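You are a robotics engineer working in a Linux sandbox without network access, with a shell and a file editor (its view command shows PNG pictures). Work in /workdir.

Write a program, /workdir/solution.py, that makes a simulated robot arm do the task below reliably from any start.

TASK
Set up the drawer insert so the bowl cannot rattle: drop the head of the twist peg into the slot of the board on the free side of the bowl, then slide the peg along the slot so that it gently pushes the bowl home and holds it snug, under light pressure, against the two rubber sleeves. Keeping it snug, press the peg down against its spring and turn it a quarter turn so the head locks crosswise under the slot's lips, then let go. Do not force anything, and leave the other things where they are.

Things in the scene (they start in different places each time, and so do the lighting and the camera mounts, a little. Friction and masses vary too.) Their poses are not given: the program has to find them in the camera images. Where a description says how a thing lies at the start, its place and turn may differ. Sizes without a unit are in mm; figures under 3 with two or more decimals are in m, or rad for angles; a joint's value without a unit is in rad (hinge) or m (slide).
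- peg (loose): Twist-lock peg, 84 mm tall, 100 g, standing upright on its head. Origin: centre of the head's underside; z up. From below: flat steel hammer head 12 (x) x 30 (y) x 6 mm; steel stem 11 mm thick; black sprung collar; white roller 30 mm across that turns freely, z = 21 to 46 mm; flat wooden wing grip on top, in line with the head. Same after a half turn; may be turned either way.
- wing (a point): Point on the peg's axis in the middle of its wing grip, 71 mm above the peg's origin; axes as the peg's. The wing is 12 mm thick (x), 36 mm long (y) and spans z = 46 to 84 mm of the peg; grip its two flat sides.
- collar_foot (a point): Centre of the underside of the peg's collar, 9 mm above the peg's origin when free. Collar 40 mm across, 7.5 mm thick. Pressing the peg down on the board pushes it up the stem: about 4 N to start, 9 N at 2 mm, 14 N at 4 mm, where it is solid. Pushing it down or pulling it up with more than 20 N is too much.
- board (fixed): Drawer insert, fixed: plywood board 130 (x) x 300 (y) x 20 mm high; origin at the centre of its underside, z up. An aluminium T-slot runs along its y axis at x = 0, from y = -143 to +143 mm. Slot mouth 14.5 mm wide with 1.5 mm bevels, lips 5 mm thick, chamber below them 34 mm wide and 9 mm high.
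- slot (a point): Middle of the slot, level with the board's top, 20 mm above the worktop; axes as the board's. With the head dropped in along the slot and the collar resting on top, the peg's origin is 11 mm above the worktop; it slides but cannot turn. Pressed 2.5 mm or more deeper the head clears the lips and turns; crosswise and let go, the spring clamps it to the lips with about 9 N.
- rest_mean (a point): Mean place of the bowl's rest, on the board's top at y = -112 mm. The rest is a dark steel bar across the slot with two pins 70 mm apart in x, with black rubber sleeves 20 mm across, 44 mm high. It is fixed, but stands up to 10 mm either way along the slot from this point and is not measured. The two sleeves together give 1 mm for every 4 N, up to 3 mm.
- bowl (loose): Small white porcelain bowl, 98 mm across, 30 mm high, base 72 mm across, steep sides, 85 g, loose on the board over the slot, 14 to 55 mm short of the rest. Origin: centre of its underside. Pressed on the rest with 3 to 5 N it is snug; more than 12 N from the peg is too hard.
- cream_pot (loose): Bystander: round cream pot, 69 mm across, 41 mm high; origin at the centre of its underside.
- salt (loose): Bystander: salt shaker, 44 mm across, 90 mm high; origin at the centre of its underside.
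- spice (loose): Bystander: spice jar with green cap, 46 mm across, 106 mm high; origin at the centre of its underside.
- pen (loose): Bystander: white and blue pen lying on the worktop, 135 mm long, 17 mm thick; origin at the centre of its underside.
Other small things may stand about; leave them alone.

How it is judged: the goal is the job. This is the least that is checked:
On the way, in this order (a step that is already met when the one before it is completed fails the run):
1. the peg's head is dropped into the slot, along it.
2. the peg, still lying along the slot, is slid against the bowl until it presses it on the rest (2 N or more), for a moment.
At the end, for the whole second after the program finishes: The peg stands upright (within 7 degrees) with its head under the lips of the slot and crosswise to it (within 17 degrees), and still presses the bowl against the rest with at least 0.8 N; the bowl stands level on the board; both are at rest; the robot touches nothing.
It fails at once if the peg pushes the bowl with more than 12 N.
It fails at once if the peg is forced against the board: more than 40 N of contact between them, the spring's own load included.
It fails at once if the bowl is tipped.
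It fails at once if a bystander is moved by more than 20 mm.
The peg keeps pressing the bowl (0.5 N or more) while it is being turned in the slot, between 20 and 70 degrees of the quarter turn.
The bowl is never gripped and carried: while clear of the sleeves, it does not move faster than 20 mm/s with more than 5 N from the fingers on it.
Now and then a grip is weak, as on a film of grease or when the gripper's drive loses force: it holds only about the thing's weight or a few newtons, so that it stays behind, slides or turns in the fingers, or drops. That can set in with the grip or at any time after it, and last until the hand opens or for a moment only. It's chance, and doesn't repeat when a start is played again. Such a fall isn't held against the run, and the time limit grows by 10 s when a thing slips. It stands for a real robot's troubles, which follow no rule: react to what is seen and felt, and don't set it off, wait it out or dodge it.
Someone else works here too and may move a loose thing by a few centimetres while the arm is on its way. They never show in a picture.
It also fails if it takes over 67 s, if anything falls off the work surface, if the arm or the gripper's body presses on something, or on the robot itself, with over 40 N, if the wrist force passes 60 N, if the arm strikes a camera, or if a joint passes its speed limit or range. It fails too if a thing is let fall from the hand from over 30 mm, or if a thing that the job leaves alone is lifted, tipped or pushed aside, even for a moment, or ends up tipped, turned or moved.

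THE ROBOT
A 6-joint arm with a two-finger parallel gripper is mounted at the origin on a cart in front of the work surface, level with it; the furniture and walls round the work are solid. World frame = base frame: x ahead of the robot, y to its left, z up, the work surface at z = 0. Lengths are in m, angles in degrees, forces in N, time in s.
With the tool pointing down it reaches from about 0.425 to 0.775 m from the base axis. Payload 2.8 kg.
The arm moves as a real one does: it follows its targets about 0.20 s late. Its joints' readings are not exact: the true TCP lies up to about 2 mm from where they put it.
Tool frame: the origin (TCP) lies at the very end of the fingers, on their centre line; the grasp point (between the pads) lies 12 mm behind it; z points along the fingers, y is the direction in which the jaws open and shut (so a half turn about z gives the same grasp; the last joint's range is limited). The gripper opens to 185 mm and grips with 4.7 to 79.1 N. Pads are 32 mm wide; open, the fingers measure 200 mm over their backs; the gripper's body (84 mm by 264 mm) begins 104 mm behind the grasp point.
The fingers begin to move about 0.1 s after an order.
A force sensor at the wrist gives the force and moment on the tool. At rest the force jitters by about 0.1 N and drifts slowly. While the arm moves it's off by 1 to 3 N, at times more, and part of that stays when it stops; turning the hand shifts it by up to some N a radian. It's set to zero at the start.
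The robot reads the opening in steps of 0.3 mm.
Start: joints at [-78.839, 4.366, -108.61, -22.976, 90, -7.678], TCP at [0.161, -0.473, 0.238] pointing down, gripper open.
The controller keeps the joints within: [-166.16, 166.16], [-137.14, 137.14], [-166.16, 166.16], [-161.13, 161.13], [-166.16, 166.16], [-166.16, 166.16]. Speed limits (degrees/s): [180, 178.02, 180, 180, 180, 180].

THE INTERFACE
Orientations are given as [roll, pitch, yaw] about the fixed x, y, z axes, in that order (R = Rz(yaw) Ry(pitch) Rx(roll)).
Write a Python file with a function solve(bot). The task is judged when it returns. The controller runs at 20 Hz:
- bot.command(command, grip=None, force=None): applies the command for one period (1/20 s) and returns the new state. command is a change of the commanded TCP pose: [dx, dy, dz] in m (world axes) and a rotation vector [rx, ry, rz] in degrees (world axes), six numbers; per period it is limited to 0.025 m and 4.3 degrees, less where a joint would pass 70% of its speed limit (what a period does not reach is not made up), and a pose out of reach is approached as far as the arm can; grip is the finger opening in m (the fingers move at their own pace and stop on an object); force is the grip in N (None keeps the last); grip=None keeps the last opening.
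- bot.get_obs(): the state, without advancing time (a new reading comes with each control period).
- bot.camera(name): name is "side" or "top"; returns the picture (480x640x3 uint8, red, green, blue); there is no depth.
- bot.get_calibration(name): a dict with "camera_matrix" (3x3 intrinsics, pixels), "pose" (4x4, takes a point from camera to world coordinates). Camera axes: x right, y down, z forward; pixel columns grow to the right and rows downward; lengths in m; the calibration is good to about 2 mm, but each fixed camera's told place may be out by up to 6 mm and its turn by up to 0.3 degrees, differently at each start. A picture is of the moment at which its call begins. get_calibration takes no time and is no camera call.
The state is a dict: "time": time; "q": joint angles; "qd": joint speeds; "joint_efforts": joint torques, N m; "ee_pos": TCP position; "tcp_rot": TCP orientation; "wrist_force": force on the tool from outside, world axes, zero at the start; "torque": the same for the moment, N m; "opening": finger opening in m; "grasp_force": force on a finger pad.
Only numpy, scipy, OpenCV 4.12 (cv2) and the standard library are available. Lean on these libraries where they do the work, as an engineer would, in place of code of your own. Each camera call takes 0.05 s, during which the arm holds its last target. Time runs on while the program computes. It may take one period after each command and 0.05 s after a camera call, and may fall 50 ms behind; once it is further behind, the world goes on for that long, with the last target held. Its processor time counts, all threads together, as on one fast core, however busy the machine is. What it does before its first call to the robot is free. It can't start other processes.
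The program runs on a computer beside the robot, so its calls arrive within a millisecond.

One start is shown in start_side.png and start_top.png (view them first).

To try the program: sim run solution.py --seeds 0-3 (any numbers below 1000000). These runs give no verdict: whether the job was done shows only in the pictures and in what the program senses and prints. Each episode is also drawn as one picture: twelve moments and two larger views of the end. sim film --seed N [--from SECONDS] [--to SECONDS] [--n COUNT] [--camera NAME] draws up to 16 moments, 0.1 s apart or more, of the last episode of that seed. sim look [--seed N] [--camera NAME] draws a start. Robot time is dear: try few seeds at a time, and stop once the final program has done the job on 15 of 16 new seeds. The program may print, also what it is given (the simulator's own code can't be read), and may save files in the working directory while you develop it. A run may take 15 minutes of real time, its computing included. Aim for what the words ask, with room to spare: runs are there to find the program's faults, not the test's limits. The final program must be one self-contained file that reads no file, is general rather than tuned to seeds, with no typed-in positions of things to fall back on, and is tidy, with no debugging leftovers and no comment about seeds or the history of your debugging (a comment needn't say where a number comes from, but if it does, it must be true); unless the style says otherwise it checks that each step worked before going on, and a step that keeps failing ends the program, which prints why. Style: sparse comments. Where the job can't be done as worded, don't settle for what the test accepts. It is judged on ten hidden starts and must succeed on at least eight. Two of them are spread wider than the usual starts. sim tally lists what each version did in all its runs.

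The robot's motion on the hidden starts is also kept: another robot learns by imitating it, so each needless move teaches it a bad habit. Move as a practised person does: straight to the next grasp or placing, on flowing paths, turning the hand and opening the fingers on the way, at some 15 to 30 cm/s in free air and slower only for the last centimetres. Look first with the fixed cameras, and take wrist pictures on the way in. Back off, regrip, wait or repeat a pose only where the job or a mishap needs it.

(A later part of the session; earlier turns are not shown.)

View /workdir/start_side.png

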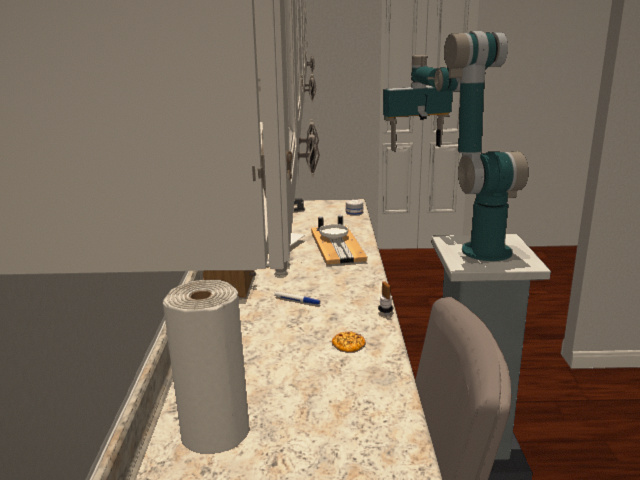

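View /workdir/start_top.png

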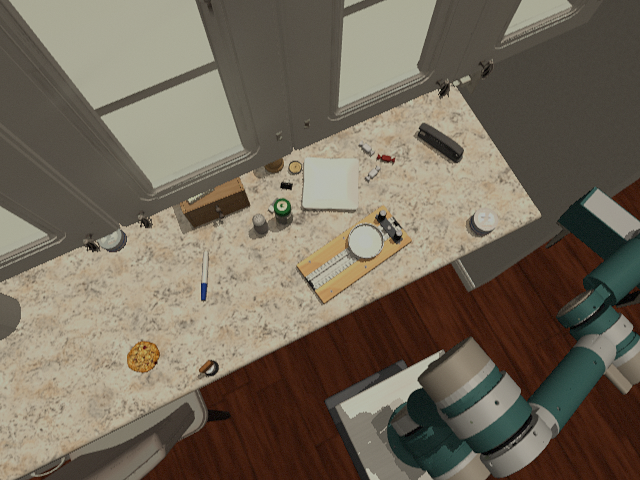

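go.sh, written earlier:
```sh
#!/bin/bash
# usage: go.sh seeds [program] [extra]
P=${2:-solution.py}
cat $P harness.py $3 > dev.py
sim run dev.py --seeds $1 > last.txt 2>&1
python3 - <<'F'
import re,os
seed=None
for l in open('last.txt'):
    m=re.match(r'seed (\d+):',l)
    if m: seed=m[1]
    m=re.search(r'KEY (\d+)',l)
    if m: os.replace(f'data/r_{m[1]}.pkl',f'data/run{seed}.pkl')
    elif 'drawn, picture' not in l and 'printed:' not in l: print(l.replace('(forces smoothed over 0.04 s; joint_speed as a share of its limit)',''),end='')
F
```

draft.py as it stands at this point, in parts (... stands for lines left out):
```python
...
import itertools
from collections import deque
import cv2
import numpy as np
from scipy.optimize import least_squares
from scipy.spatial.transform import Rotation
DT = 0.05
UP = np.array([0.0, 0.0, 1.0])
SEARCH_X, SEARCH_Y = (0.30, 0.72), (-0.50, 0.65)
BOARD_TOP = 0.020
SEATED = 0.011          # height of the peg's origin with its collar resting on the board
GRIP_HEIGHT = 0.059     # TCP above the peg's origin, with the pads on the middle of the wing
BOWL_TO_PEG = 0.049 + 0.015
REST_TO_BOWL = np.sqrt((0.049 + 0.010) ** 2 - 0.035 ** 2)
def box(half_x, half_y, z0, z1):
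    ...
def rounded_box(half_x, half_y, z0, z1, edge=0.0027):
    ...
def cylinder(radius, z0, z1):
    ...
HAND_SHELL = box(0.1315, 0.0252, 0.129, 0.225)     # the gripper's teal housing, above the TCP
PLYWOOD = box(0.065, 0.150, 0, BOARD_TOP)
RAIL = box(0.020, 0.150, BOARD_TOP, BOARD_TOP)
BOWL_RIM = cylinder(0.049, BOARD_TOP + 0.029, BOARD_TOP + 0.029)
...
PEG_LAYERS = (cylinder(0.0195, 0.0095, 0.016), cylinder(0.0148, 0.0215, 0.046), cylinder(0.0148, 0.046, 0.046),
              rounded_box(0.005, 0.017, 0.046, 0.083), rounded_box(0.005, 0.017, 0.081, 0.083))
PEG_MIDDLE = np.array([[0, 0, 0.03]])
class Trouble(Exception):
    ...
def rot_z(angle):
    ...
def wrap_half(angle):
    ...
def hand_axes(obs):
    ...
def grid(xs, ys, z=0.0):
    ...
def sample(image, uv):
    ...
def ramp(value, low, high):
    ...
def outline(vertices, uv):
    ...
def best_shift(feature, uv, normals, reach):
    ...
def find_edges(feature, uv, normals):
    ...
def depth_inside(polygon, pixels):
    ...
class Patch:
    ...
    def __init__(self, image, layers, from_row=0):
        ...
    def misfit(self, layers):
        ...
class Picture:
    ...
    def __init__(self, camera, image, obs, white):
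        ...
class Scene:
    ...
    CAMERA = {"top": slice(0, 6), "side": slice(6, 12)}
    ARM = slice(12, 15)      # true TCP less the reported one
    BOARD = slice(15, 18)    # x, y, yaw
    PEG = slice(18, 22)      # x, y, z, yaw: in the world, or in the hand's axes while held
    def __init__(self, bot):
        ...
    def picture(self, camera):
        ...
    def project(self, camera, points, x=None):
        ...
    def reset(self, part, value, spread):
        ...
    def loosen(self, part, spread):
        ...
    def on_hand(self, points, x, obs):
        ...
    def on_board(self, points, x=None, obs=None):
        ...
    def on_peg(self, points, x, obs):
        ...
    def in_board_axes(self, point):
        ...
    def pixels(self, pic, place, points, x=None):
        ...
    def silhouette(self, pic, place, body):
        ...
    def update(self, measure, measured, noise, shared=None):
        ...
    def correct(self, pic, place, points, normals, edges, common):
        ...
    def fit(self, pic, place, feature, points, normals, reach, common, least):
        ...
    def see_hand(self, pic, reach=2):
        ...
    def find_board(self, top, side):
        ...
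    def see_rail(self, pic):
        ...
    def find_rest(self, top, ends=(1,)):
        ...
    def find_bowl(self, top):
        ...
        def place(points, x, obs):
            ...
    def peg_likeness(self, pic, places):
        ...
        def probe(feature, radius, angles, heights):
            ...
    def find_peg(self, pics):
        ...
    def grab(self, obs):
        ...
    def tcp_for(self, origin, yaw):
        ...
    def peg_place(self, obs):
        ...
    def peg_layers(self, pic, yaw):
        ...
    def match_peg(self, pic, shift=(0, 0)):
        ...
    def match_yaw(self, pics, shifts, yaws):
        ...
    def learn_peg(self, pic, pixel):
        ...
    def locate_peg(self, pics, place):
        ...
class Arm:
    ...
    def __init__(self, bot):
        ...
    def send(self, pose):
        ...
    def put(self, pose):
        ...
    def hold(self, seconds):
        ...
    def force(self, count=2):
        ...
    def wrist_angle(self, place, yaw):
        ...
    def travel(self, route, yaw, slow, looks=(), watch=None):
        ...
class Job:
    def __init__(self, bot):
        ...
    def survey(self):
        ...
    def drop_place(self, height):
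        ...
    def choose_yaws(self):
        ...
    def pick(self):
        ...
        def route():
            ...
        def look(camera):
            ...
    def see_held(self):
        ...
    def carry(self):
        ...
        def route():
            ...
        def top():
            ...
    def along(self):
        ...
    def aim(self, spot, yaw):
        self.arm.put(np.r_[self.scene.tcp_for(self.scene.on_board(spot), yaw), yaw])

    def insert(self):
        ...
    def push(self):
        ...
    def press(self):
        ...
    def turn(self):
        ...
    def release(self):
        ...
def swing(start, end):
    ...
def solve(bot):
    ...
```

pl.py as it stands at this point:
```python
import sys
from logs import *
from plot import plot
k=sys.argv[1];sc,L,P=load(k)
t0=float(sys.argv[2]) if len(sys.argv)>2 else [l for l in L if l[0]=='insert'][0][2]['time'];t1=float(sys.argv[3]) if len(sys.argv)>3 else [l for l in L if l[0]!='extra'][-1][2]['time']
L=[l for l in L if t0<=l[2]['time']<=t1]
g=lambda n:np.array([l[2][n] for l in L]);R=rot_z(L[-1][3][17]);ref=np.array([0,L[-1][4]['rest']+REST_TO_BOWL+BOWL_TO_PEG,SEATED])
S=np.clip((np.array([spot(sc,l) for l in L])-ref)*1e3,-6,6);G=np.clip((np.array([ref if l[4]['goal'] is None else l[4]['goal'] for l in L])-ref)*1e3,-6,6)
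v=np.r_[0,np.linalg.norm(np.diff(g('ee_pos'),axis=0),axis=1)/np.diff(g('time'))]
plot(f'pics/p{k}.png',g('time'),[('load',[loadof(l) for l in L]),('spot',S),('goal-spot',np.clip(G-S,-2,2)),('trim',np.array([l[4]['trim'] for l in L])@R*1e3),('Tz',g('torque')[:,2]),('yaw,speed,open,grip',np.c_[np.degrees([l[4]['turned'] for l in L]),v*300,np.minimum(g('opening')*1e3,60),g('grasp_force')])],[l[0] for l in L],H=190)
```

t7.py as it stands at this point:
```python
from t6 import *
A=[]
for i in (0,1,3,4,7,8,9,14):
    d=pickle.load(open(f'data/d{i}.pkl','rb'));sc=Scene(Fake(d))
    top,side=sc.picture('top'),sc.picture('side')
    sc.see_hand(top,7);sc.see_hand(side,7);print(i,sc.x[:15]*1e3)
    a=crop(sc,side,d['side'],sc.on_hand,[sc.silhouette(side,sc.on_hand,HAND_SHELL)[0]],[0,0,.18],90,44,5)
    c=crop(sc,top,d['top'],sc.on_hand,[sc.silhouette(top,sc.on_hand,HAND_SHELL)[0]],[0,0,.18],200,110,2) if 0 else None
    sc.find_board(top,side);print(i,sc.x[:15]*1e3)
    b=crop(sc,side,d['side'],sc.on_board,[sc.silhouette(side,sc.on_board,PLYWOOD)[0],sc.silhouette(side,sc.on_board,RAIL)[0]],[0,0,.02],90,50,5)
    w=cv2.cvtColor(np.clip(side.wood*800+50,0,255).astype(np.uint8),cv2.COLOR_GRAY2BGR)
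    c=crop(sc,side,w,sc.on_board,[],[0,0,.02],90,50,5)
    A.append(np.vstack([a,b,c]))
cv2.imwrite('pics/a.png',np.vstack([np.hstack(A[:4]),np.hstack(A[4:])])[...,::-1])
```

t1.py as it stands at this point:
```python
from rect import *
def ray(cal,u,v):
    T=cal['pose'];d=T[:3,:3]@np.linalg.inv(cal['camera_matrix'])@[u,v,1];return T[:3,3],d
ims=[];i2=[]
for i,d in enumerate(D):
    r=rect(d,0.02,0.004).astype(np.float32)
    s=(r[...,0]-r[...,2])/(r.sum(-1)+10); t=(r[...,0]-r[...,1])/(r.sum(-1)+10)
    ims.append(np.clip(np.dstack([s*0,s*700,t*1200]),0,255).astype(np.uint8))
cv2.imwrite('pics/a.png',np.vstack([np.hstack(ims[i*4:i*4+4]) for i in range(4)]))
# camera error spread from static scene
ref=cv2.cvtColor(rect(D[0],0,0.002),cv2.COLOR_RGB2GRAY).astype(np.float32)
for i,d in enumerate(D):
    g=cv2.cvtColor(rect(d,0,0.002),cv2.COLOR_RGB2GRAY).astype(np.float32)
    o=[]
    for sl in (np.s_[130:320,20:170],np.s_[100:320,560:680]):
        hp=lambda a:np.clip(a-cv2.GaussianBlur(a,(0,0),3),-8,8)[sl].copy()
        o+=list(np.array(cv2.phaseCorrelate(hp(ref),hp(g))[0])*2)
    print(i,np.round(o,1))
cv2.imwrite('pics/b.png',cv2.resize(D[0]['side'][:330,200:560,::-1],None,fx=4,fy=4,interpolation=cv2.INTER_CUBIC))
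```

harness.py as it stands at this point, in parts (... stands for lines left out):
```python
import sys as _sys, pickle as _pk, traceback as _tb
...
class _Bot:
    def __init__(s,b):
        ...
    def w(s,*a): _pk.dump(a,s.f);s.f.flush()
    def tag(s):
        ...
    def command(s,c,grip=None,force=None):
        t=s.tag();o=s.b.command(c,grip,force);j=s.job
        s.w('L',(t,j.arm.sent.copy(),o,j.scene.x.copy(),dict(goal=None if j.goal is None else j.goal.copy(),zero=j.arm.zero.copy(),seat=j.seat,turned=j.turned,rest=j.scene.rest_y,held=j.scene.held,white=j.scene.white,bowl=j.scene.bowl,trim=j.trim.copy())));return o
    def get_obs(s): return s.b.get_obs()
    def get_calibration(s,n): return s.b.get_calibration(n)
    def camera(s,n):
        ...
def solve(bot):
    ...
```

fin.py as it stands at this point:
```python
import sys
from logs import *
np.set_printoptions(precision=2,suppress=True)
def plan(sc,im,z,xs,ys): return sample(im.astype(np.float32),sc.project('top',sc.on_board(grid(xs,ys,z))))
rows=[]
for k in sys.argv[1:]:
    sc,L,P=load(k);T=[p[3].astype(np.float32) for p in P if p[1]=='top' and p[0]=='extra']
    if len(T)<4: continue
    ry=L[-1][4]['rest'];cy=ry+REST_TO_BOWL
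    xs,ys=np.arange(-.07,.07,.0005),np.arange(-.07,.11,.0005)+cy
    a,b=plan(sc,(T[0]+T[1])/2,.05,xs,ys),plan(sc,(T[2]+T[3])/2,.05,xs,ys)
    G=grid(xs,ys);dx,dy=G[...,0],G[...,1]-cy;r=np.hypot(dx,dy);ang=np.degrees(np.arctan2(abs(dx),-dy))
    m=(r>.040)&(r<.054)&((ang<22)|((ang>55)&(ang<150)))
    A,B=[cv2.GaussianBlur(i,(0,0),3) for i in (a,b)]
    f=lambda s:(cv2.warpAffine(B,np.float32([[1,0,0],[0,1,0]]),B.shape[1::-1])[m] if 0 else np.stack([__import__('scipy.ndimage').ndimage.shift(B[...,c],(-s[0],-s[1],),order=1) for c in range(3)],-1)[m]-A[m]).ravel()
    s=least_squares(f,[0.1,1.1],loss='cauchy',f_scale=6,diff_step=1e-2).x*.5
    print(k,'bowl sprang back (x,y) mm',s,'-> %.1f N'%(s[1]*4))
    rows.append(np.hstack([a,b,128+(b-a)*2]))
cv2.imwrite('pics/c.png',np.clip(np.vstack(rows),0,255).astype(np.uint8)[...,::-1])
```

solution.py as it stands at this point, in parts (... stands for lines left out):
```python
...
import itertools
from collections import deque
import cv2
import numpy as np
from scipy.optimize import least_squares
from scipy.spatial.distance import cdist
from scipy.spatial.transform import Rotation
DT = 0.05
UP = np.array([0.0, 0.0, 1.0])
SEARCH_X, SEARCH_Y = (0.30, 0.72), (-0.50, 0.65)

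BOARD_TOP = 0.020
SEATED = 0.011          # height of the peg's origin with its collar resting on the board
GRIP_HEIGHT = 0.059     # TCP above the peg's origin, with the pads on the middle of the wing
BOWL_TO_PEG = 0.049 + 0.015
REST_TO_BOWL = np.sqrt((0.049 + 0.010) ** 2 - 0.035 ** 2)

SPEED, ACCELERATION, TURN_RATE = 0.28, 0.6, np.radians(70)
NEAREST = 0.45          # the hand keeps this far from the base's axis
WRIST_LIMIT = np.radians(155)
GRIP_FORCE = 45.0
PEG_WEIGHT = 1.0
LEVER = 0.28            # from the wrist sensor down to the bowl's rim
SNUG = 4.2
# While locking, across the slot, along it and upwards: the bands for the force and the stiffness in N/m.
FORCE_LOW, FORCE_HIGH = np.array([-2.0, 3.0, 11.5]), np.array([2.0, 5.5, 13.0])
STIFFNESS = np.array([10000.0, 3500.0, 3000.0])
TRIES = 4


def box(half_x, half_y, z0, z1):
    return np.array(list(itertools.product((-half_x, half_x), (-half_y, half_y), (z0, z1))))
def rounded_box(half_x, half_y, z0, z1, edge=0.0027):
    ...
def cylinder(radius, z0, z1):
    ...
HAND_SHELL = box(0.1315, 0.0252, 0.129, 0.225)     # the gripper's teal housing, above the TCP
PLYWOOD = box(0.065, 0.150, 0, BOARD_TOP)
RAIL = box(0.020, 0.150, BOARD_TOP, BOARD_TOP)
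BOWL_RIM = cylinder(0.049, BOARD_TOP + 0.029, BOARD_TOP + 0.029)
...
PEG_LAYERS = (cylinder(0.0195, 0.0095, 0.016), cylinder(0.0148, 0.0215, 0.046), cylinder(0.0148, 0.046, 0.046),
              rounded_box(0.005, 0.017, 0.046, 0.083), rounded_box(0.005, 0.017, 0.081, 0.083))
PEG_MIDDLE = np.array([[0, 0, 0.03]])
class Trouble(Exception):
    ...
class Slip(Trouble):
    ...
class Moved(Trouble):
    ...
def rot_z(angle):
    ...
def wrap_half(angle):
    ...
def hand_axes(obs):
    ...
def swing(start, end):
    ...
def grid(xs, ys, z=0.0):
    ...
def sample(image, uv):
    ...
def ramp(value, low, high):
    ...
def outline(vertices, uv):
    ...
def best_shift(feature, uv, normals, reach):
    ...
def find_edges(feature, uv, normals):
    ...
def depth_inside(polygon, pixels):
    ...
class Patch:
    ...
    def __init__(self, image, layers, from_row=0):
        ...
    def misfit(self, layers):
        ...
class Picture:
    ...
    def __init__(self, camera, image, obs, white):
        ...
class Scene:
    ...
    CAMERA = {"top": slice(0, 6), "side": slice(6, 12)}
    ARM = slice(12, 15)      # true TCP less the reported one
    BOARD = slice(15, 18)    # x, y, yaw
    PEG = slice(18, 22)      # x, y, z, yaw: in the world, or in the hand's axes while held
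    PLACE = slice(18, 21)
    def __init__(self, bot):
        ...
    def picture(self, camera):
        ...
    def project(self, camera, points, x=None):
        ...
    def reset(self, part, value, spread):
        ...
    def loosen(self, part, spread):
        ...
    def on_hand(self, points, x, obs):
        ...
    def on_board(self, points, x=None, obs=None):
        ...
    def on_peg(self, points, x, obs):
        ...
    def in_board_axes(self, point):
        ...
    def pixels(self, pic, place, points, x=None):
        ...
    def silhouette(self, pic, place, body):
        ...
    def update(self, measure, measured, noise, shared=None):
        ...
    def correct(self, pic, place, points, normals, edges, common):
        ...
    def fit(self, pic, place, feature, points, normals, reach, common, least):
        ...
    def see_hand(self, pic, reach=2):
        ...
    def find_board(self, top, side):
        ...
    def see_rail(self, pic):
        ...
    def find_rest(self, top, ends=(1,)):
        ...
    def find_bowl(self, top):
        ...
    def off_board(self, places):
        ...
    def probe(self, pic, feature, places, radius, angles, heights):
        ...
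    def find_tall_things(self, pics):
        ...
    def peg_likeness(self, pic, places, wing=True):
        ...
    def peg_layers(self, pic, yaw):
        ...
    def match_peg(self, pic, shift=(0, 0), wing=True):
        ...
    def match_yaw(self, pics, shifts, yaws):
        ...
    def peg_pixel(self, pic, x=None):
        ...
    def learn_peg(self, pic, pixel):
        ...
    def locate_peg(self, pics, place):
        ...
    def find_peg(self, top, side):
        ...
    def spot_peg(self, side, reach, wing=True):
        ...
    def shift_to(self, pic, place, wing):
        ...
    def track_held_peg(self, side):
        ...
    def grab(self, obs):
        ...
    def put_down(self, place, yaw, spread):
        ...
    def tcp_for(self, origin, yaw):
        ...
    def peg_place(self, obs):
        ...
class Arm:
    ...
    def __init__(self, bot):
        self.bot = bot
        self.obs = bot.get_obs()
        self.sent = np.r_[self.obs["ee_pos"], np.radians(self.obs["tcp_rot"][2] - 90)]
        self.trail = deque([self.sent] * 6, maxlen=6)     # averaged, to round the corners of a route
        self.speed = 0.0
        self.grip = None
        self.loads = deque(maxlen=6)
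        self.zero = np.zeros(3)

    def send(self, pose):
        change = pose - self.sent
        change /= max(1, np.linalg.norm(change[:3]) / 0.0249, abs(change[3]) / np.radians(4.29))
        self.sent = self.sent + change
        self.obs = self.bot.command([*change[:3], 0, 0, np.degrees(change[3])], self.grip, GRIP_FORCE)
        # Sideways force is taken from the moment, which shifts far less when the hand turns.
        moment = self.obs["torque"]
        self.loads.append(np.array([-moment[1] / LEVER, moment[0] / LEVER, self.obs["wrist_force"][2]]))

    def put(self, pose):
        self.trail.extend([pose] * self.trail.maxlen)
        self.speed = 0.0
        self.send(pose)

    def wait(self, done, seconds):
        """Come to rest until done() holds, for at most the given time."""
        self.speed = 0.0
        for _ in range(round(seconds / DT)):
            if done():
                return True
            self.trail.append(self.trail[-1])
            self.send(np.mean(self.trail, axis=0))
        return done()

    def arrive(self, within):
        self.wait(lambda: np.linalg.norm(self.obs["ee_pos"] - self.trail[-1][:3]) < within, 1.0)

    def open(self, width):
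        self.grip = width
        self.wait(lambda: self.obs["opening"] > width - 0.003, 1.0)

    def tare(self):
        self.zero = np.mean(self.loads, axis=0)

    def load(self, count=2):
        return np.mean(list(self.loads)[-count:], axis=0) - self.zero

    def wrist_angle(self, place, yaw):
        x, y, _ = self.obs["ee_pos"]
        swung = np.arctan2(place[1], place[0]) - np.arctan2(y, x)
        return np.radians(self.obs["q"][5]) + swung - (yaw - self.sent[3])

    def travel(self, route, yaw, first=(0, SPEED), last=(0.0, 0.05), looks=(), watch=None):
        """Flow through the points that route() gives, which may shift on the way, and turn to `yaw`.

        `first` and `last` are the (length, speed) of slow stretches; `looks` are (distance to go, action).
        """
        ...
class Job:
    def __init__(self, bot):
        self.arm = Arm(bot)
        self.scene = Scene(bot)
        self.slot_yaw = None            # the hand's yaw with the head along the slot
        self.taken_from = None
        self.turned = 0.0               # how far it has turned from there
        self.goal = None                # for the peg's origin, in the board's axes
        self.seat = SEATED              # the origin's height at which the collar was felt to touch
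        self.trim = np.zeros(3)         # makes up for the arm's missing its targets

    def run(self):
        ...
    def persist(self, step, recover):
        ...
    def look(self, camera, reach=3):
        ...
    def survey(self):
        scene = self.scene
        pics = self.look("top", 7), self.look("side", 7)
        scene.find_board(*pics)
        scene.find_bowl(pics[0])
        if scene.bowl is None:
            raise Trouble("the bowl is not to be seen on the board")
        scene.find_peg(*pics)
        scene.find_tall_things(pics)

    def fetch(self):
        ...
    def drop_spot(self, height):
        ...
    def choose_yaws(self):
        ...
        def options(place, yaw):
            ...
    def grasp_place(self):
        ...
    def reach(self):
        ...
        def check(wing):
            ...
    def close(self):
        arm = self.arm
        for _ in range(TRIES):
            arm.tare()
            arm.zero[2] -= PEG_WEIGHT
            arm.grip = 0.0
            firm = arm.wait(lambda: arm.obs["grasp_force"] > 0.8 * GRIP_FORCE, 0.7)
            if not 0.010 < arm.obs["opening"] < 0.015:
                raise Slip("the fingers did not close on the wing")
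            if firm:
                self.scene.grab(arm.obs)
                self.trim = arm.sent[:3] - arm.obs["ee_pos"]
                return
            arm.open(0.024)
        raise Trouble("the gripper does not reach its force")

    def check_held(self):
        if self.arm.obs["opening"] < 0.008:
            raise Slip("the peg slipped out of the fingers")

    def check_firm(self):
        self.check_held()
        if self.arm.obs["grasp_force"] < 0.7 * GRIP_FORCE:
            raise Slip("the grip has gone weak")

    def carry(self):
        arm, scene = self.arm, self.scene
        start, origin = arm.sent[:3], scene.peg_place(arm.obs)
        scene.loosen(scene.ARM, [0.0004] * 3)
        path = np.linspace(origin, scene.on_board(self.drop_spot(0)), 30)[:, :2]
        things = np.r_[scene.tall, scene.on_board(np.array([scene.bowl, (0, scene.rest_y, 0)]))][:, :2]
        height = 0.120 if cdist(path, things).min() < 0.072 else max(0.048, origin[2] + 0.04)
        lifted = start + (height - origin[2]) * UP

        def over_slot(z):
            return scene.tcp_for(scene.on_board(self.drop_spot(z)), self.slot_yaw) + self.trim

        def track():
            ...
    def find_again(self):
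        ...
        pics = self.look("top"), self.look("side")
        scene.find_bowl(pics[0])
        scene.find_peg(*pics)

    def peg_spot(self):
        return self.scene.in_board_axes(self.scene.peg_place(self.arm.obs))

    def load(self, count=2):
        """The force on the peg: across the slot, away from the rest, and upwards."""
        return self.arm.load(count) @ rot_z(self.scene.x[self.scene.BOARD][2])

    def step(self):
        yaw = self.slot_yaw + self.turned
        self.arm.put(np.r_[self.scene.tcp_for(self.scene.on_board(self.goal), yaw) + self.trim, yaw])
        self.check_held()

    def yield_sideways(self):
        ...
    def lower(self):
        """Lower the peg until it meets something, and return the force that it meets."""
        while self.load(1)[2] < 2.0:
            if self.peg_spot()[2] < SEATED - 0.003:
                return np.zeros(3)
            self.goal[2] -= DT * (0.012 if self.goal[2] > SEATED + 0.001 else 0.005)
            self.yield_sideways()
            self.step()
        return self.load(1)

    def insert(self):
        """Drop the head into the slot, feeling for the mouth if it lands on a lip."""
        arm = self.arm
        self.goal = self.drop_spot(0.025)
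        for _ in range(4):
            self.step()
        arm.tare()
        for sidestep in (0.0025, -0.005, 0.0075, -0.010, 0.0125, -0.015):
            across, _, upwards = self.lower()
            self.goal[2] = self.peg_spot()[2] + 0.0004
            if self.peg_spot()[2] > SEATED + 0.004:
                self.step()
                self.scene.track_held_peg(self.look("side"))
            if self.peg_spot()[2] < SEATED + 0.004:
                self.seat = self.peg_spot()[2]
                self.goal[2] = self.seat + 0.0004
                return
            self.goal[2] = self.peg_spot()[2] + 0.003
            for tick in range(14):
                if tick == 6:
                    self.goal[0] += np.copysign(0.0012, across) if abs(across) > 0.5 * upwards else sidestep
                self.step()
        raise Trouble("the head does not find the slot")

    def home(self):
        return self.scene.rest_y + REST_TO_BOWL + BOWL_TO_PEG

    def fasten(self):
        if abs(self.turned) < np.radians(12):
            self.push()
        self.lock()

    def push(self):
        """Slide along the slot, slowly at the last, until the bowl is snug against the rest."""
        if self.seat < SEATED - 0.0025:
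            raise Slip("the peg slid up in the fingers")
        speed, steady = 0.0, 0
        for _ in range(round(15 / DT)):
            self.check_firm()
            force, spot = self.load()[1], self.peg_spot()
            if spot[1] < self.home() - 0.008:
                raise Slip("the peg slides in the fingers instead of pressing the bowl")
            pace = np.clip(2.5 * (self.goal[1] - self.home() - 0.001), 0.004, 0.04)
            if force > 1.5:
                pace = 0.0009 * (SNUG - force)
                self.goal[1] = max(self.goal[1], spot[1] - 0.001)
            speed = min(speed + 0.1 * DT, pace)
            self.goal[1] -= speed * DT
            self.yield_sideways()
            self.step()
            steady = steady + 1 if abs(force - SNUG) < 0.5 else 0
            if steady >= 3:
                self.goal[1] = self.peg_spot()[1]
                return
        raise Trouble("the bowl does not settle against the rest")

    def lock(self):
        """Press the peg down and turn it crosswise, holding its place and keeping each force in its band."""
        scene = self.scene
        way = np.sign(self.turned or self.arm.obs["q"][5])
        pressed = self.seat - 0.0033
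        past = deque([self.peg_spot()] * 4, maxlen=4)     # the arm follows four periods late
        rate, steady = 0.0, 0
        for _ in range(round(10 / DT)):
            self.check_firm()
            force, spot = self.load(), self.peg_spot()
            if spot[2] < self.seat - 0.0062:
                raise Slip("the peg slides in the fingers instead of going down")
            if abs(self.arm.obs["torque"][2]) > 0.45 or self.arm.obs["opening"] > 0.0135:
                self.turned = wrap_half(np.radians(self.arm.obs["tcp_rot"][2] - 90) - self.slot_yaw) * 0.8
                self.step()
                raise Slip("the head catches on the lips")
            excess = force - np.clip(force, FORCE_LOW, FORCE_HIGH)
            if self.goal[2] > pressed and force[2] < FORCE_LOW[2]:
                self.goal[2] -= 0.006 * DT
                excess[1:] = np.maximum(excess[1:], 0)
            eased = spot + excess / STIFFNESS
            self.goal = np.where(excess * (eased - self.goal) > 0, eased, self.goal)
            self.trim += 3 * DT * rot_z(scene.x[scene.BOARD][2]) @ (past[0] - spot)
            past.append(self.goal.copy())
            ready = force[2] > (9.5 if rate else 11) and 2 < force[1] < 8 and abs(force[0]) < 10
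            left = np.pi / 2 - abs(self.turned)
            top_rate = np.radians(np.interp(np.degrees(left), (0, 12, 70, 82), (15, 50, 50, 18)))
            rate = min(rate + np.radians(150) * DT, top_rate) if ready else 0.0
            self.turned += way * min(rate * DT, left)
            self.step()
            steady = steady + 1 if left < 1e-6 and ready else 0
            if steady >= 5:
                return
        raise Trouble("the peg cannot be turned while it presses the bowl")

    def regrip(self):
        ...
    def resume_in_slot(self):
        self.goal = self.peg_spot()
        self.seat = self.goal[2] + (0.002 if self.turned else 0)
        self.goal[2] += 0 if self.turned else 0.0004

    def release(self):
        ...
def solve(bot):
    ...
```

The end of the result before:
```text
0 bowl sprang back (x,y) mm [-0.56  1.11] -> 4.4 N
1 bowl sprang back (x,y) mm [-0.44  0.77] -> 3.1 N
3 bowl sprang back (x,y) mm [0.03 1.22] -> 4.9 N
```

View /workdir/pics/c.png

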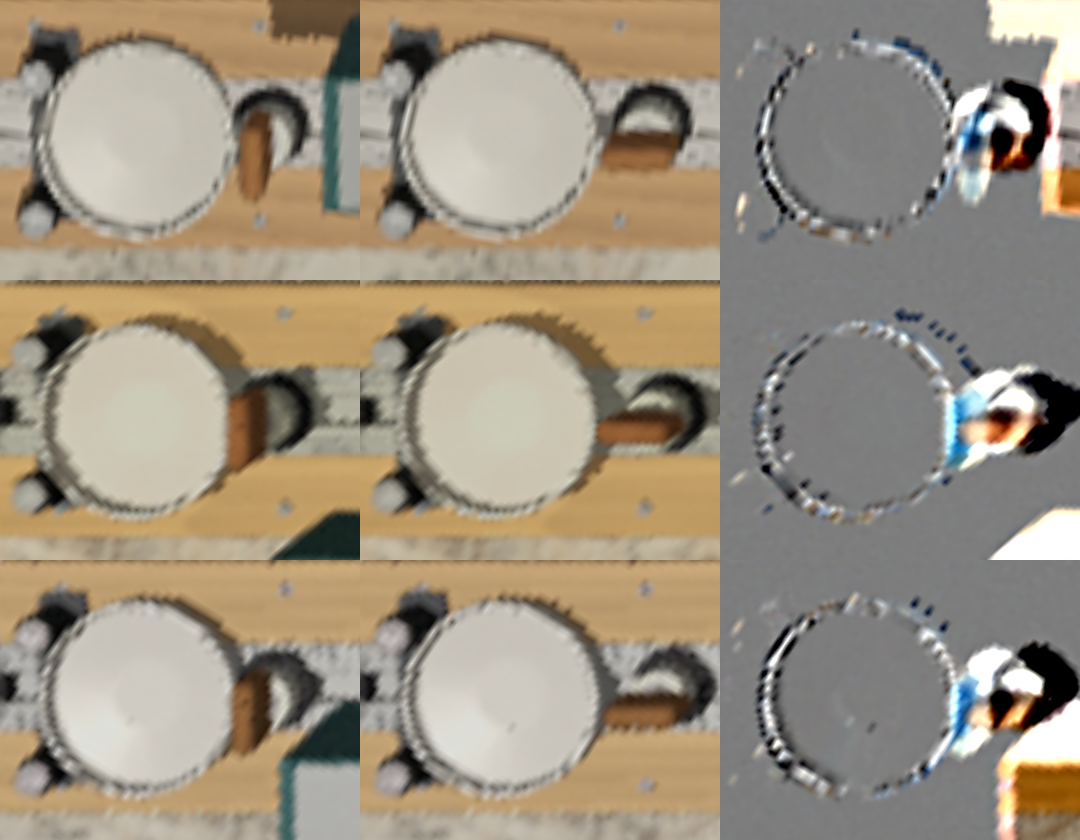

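```bash
cd /workdir; python3 - <<'E'
s=open('solution.py').read()
def rep(a,b,n=1):
    global s
    assert s.count(a)>=1,a
    s=s.replace(a,b)
def between(a,b,new):
    global s
    i=s.index(a);j=s.index(b,i);s=s[:i]+new+s[j:]
rep("TRIES = 4\n","""JAW_GIVE = 0.001        # how far the fingers give when the bowl's force acts across the pads
TRIES = 4

SHOULDER_HEIGHT, UPPER_ARM, FOREARM = 0.2636, 0.3639, 0.2775
JOINT_PLAY = np.array([0.005, 0.004, 0.007, 0.006])     # rad of command that friction swallows on a reversal
""")
rep("np.array([-2.0, 3.0, 11.5]), np.array([2.0, 5.5, 13.0])","np.array([-2.0, 3.7, 11.3]), np.array([2.0, 5.5, 13.5])")
between("        self.trail = deque(","    def put(",'''        self.trail = deque([self.sent] * 6, maxlen=6)     # averaged, to round the corners of a route
        self.commanded = self.sent[:3], Rotation.from_rotvec(self.sent[3] * UP)
        self.trim = np.zeros(3)         # makes up for a steady miss of the target
        self.play = np.zeros(4)         # added to the first four joints' targets while under load
        self.heading = np.zeros(4)      # the way each of them moved last
        self.turning_point = np.radians(self.obs["q"][:4])
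        self.speed = 0.0
        self.grip = None
        self.loads = deque(maxlen=6)
        self.zero = np.zeros(3)

    def jacobian(self, point):
        """How the first four joints move a point of the hand (x, y, z) and pitch the hand; the pitch axis."""
        q1, q2, q3 = np.radians(self.obs["q"][:3])
        out, pitch_axis, _ = rot_z(q1).T
        shoulder = SHOULDER_HEIGHT * UP
        elbow = shoulder + UPPER_ARM * (np.sin(q2) * out + np.cos(q2) * UP)
        wrist = elbow + FOREARM * (np.sin(q2 - q3) * out + np.cos(q2 - q3) * UP)
        axes = np.array([UP, pitch_axis, -pitch_axis, pitch_axis])
        moves = np.cross(axes, point - np.array([shoulder, shoulder, elbow, wrist]))
        return np.c_[moves, axes @ pitch_axis].T, pitch_axis

    def send(self, pose):
        change = pose - self.sent
        wrist_turn = abs(change[3] - np.arctan2(pose[1], pose[0]) + np.arctan2(self.sent[1], self.sent[0]))
        self.sent = self.sent + change / max(1, np.linalg.norm(change[:3]) / 0.024, np.degrees(abs(change[3])) / 4.2,
                                             np.degrees(wrist_turn) / 5.8)
        jacobian, pitch_axis = self.jacobian(self.sent[:3])
        *shift, pitch = jacobian @ self.play
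        place = self.sent[:3] + self.trim + shift
        turn = Rotation.from_rotvec(pitch * pitch_axis) * Rotation.from_rotvec(self.sent[3] * UP)
        command = np.r_[place - self.commanded[0], (turn * self.commanded[1].inv()).as_rotvec(degrees=True)]
        self.commanded = place, turn
        self.obs = self.bot.command(command, self.grip, GRIP_FORCE)

        # Sideways force is taken from the moment, which shifts far less when the hand turns.
        moment = self.obs["torque"]
        self.loads.append(np.array([-moment[1] / LEVER, moment[0] / LEVER, self.obs["wrist_force"][2]]))
        q = np.radians(self.obs["q"][:4])
        moved = abs(q - self.turning_point) > 0.0006
        self.heading[moved] = np.sign(q - self.turning_point)[moved]
        self.turning_point[moved] = q[moved]

    def fight_friction(self, point, to_go, overdue):
        """Under load the servos leave a joint stuck, so take up its play and drive out its error here."""
        jacobian, pitch_axis = self.jacobian(point)
        tilt = np.cross(hand_axes(self.obs)[:, 2], UP) @ pitch_axis
        to_go, overdue = np.linalg.solve(jacobian, np.array([(*to_go, tilt), (*overdue, tilt)]).T).T
        reverse = to_go * self.heading < -0.0011
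        self.heading[reverse] *= -1
        self.play += self.heading * (JOINT_PLAY * reverse + 3.5 * DT * np.maximum(overdue * self.heading, 0))

''')
rep("""        self.trim = np.zeros(3)         # makes up for the arm's missing its targets
""","""        self.past = deque(maxlen=4)     # the last goals: the arm follows four periods late
""")
rep("                self.trim = arm.sent[:3] - arm.obs[\"ee_pos\"]\n","")
rep(", self.slot_yaw) + self.trim",", self.slot_yaw)")
rep("""yaw) + self.trim, yaw])
""","""yaw), yaw])
        self.past.append(self.goal.copy())
""")
rep("""        self.grip = width
""","""        self.grip = width
        self.play[:] = 0
""")
rep("""    def load(self, count=2):
        \"\"\"The force on the peg: across the slot, away from the rest, and upwards.\"\"\"
        return self.arm.load(count) @ rot_z(self.scene.x[self.scene.BOARD][2])
""","""    def board_axes(self):
        return rot_z(self.scene.x[self.scene.BOARD][2])

    def load(self, count=2):
        \"\"\"The force on the peg: across the slot, away from the rest, and upwards.\"\"\"
        return self.arm.load(count) @ self.board_axes()
""")
rep("""            self.goal[2] -= DT * (0.012""","""            self.arm.trim += 2 * DT * self.board_axes() @ (self.past[0] - self.peg_spot())
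            self.goal[2] -= DT * (0.012""")
rep("""            self.goal[2] = self.peg_spot()[2] + 0.0004
            if""","""            self.goal[2] = self.peg_spot()[2]
            if""")
rep("""                self.seat = self.peg_spot()[2]
                self.goal[2] = self.seat + 0.0004
""","""                self.seat = self.goal[2] = self.peg_spot()[2]
""")
rep("        self.goal[2] += 0 if self.turned else 0.0004\n","        self.past.extend([self.goal.copy()] * 4)\n")
rep("return self.scene.rest_y + REST_TO_BOWL + BOWL_TO_PEG","return self.scene.rest_y + REST_TO_PEG")
rep("BOWL_TO_PEG = 0.049 + 0.015\nREST_TO_BOWL = np.sqrt((0.049 + 0.010) ** 2 - 0.035 ** 2)\n","BOWL_TO_PEG = 0.064\nREST_TO_PEG = 0.109     # from the middle of the rest's bar to the peg, with the bowl just home\n")
between("        speed, steady = 0.0, 0\n","        raise Trouble(\"the bowl does not",'''        speed = 0.0
        for _ in range(round(12 / DT)):
            self.check_firm()
            force, spot = self.load()[1], self.peg_spot()
            if abs(force - SNUG) < 0.5 and spot[1] < self.home() + 0.006 and speed < 0.002:
                return
            if spot[1] < self.home() - 0.007:
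                raise Slip("the peg slides in the fingers instead of pressing the bowl")
            under_way = self.past[0][1] - self.goal[1]
            pace = 6 * ((SNUG - force) / STIFFNESS[1] - under_way)
            if force < 2.5:
                pace = max(pace, min(3 * (self.goal[1] - self.home() - 0.002), 0.04))
            speed = min(speed + 0.1 * DT, pace)
            self.goal[1] -= speed * DT
            self.yield_sideways()
            self.step()
''')
between("        scene = self.scene\n        way =","        raise Trouble(\"the peg cannot be turned",'''        arm = self.arm
        way = np.sign(self.turned or arm.obs["q"][5])
        pressing, rate = True, 0.0
        for _ in range(round(10 / DT)):
            self.check_firm()
            force, spot = self.load(), self.peg_spot()
            turned = way * (way * (np.radians(arm.obs["tcp_rot"][2] - 90) - self.slot_yaw) + 1) % np.pi
            turned = abs(wrap_half(np.radians(arm.obs["tcp_rot"][2] - 90) - self.slot_yaw))
            if spot[2] < self.seat - 0.0062:
                raise Slip("the peg slides in the fingers instead of going down")
            if abs(arm.obs["torque"][2]) > 0.45 or arm.obs["opening"] > 0.0135:
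                self.turned = way * 0.8 * turned
                self.step()
                raise Slip("the head catches on the lips")
            if turned > np.radians(88.5) and 3 < force[1] < 6:
                return

            excess = force - np.clip(force, FORCE_LOW, FORCE_HIGH)
            pressing &= self.goal[2] > self.seat - 0.0032
            if pressing:
                self.goal[2] -= 0.005 * DT
            if self.past[0][2] > self.seat - 0.003:
                excess[1:] = np.maximum(excess[1:], 0)
            eased = spot + excess / STIFFNESS
            self.goal = np.where(excess * (eased - self.goal) > 0, eased, self.goal)
            if np.linalg.norm(force) > 6:
                axes = self.board_axes()
                arm.fight_friction(self.scene.on_board(spot), axes @ (self.goal - spot), axes @ (self.past[0] - spot))

            ready = force[2] > (9.5 if rate else 10.8) and 1.8 < force[1] < 8.5 and abs(force[0]) < 10
            before = abs(self.turned)
            top_rate = np.radians(np.interp(np.degrees(before), (6, 18, 78, 90), (18, 50, 50, 15)))
            rate = min(rate + np.radians(150) * DT, top_rate) if ready else 0.0
            self.turned = way * min(before + rate * DT, np.pi / 2)
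            self.goal[1] -= JAW_GIVE * (np.sin(self.turned) ** 2 - np.sin(before) ** 2)
            self.step()
''')
rep('''            turned = way * (way * (np.radians(arm.obs["tcp_rot"][2] - 90) - self.slot_yaw) + 1) % np.pi\n''','')
open('solution.py','w').write(s)
E
sed -i 's/trim=j.trim.copy()/trim=j.arm.trim.copy(),play=j.arm.play.copy()/' harness.py
sed -i 's/+REST_TO_BOWL+BOWL_TO_PEG/+REST_TO_PEG/; s/(.trim.,np.array(\[l\[4\]\[.trim.\] for l in L\])@R\*1e3)/("play",np.array([l[4]["play"] for l in L])*1e3)/' pl.py
sed -i 's/ry+REST_TO_BOWL/ry+0.046/' fin.py
sed -i '/job.trim=/d; s/+job.trim//' extra.py
./go.sh 0-3; for k in 0 1 2 3; do python3 pl.py $k; done; python3 -c "
import cv2,numpy as np
I=[cv2.imread(f'pics/p{k}.png') for k in range(4)];I=[np.vstack([i[:760],i[950:]]) for i in I]
cv2.imwrite('pics/a.png',np.vstack(I[:2]));cv2.imwrite('pics/b.png',np.vstack(I[2:]))"
```

View /workdir/pics/a.png

View /workdir/pics/b.png

```text
seed 0: ran (27.22 s, 0.07 s of it while the program computed)
  peaks : {'wrist_N': 15.18, 'joint_speed': 0.28}
    Stopped: the peg cannot be turned while it presses the bowl
seed 1: ran (19.87 s, 0.07 s of it while the program computed)
  peaks : {'wrist_N': 14.79, 'joint_speed': 0.28}
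    The peg is locked against the bowl.
seed 2: ran (21.82 s, 0.07 s of it while the program computed)
  peaks : {'wrist_N': 15.07, 'joint_speed': 0.48}; upsets: ['peg was moved 19 mm at 3.7 s']
    3.9 s: the peg has moved; trying again
    The peg is locked against the bowl.
seed 3: ran (19.17 s, 0.07 s of it while the program computed)
  peaks : {'wrist_N': 14.31, 'joint_speed': 0.28}; upsets: ['peg was moved 25 mm at 2.8 s']
    3.4 s: the peg has moved; trying again
    The peg is locked against the bowl.
4 run
```

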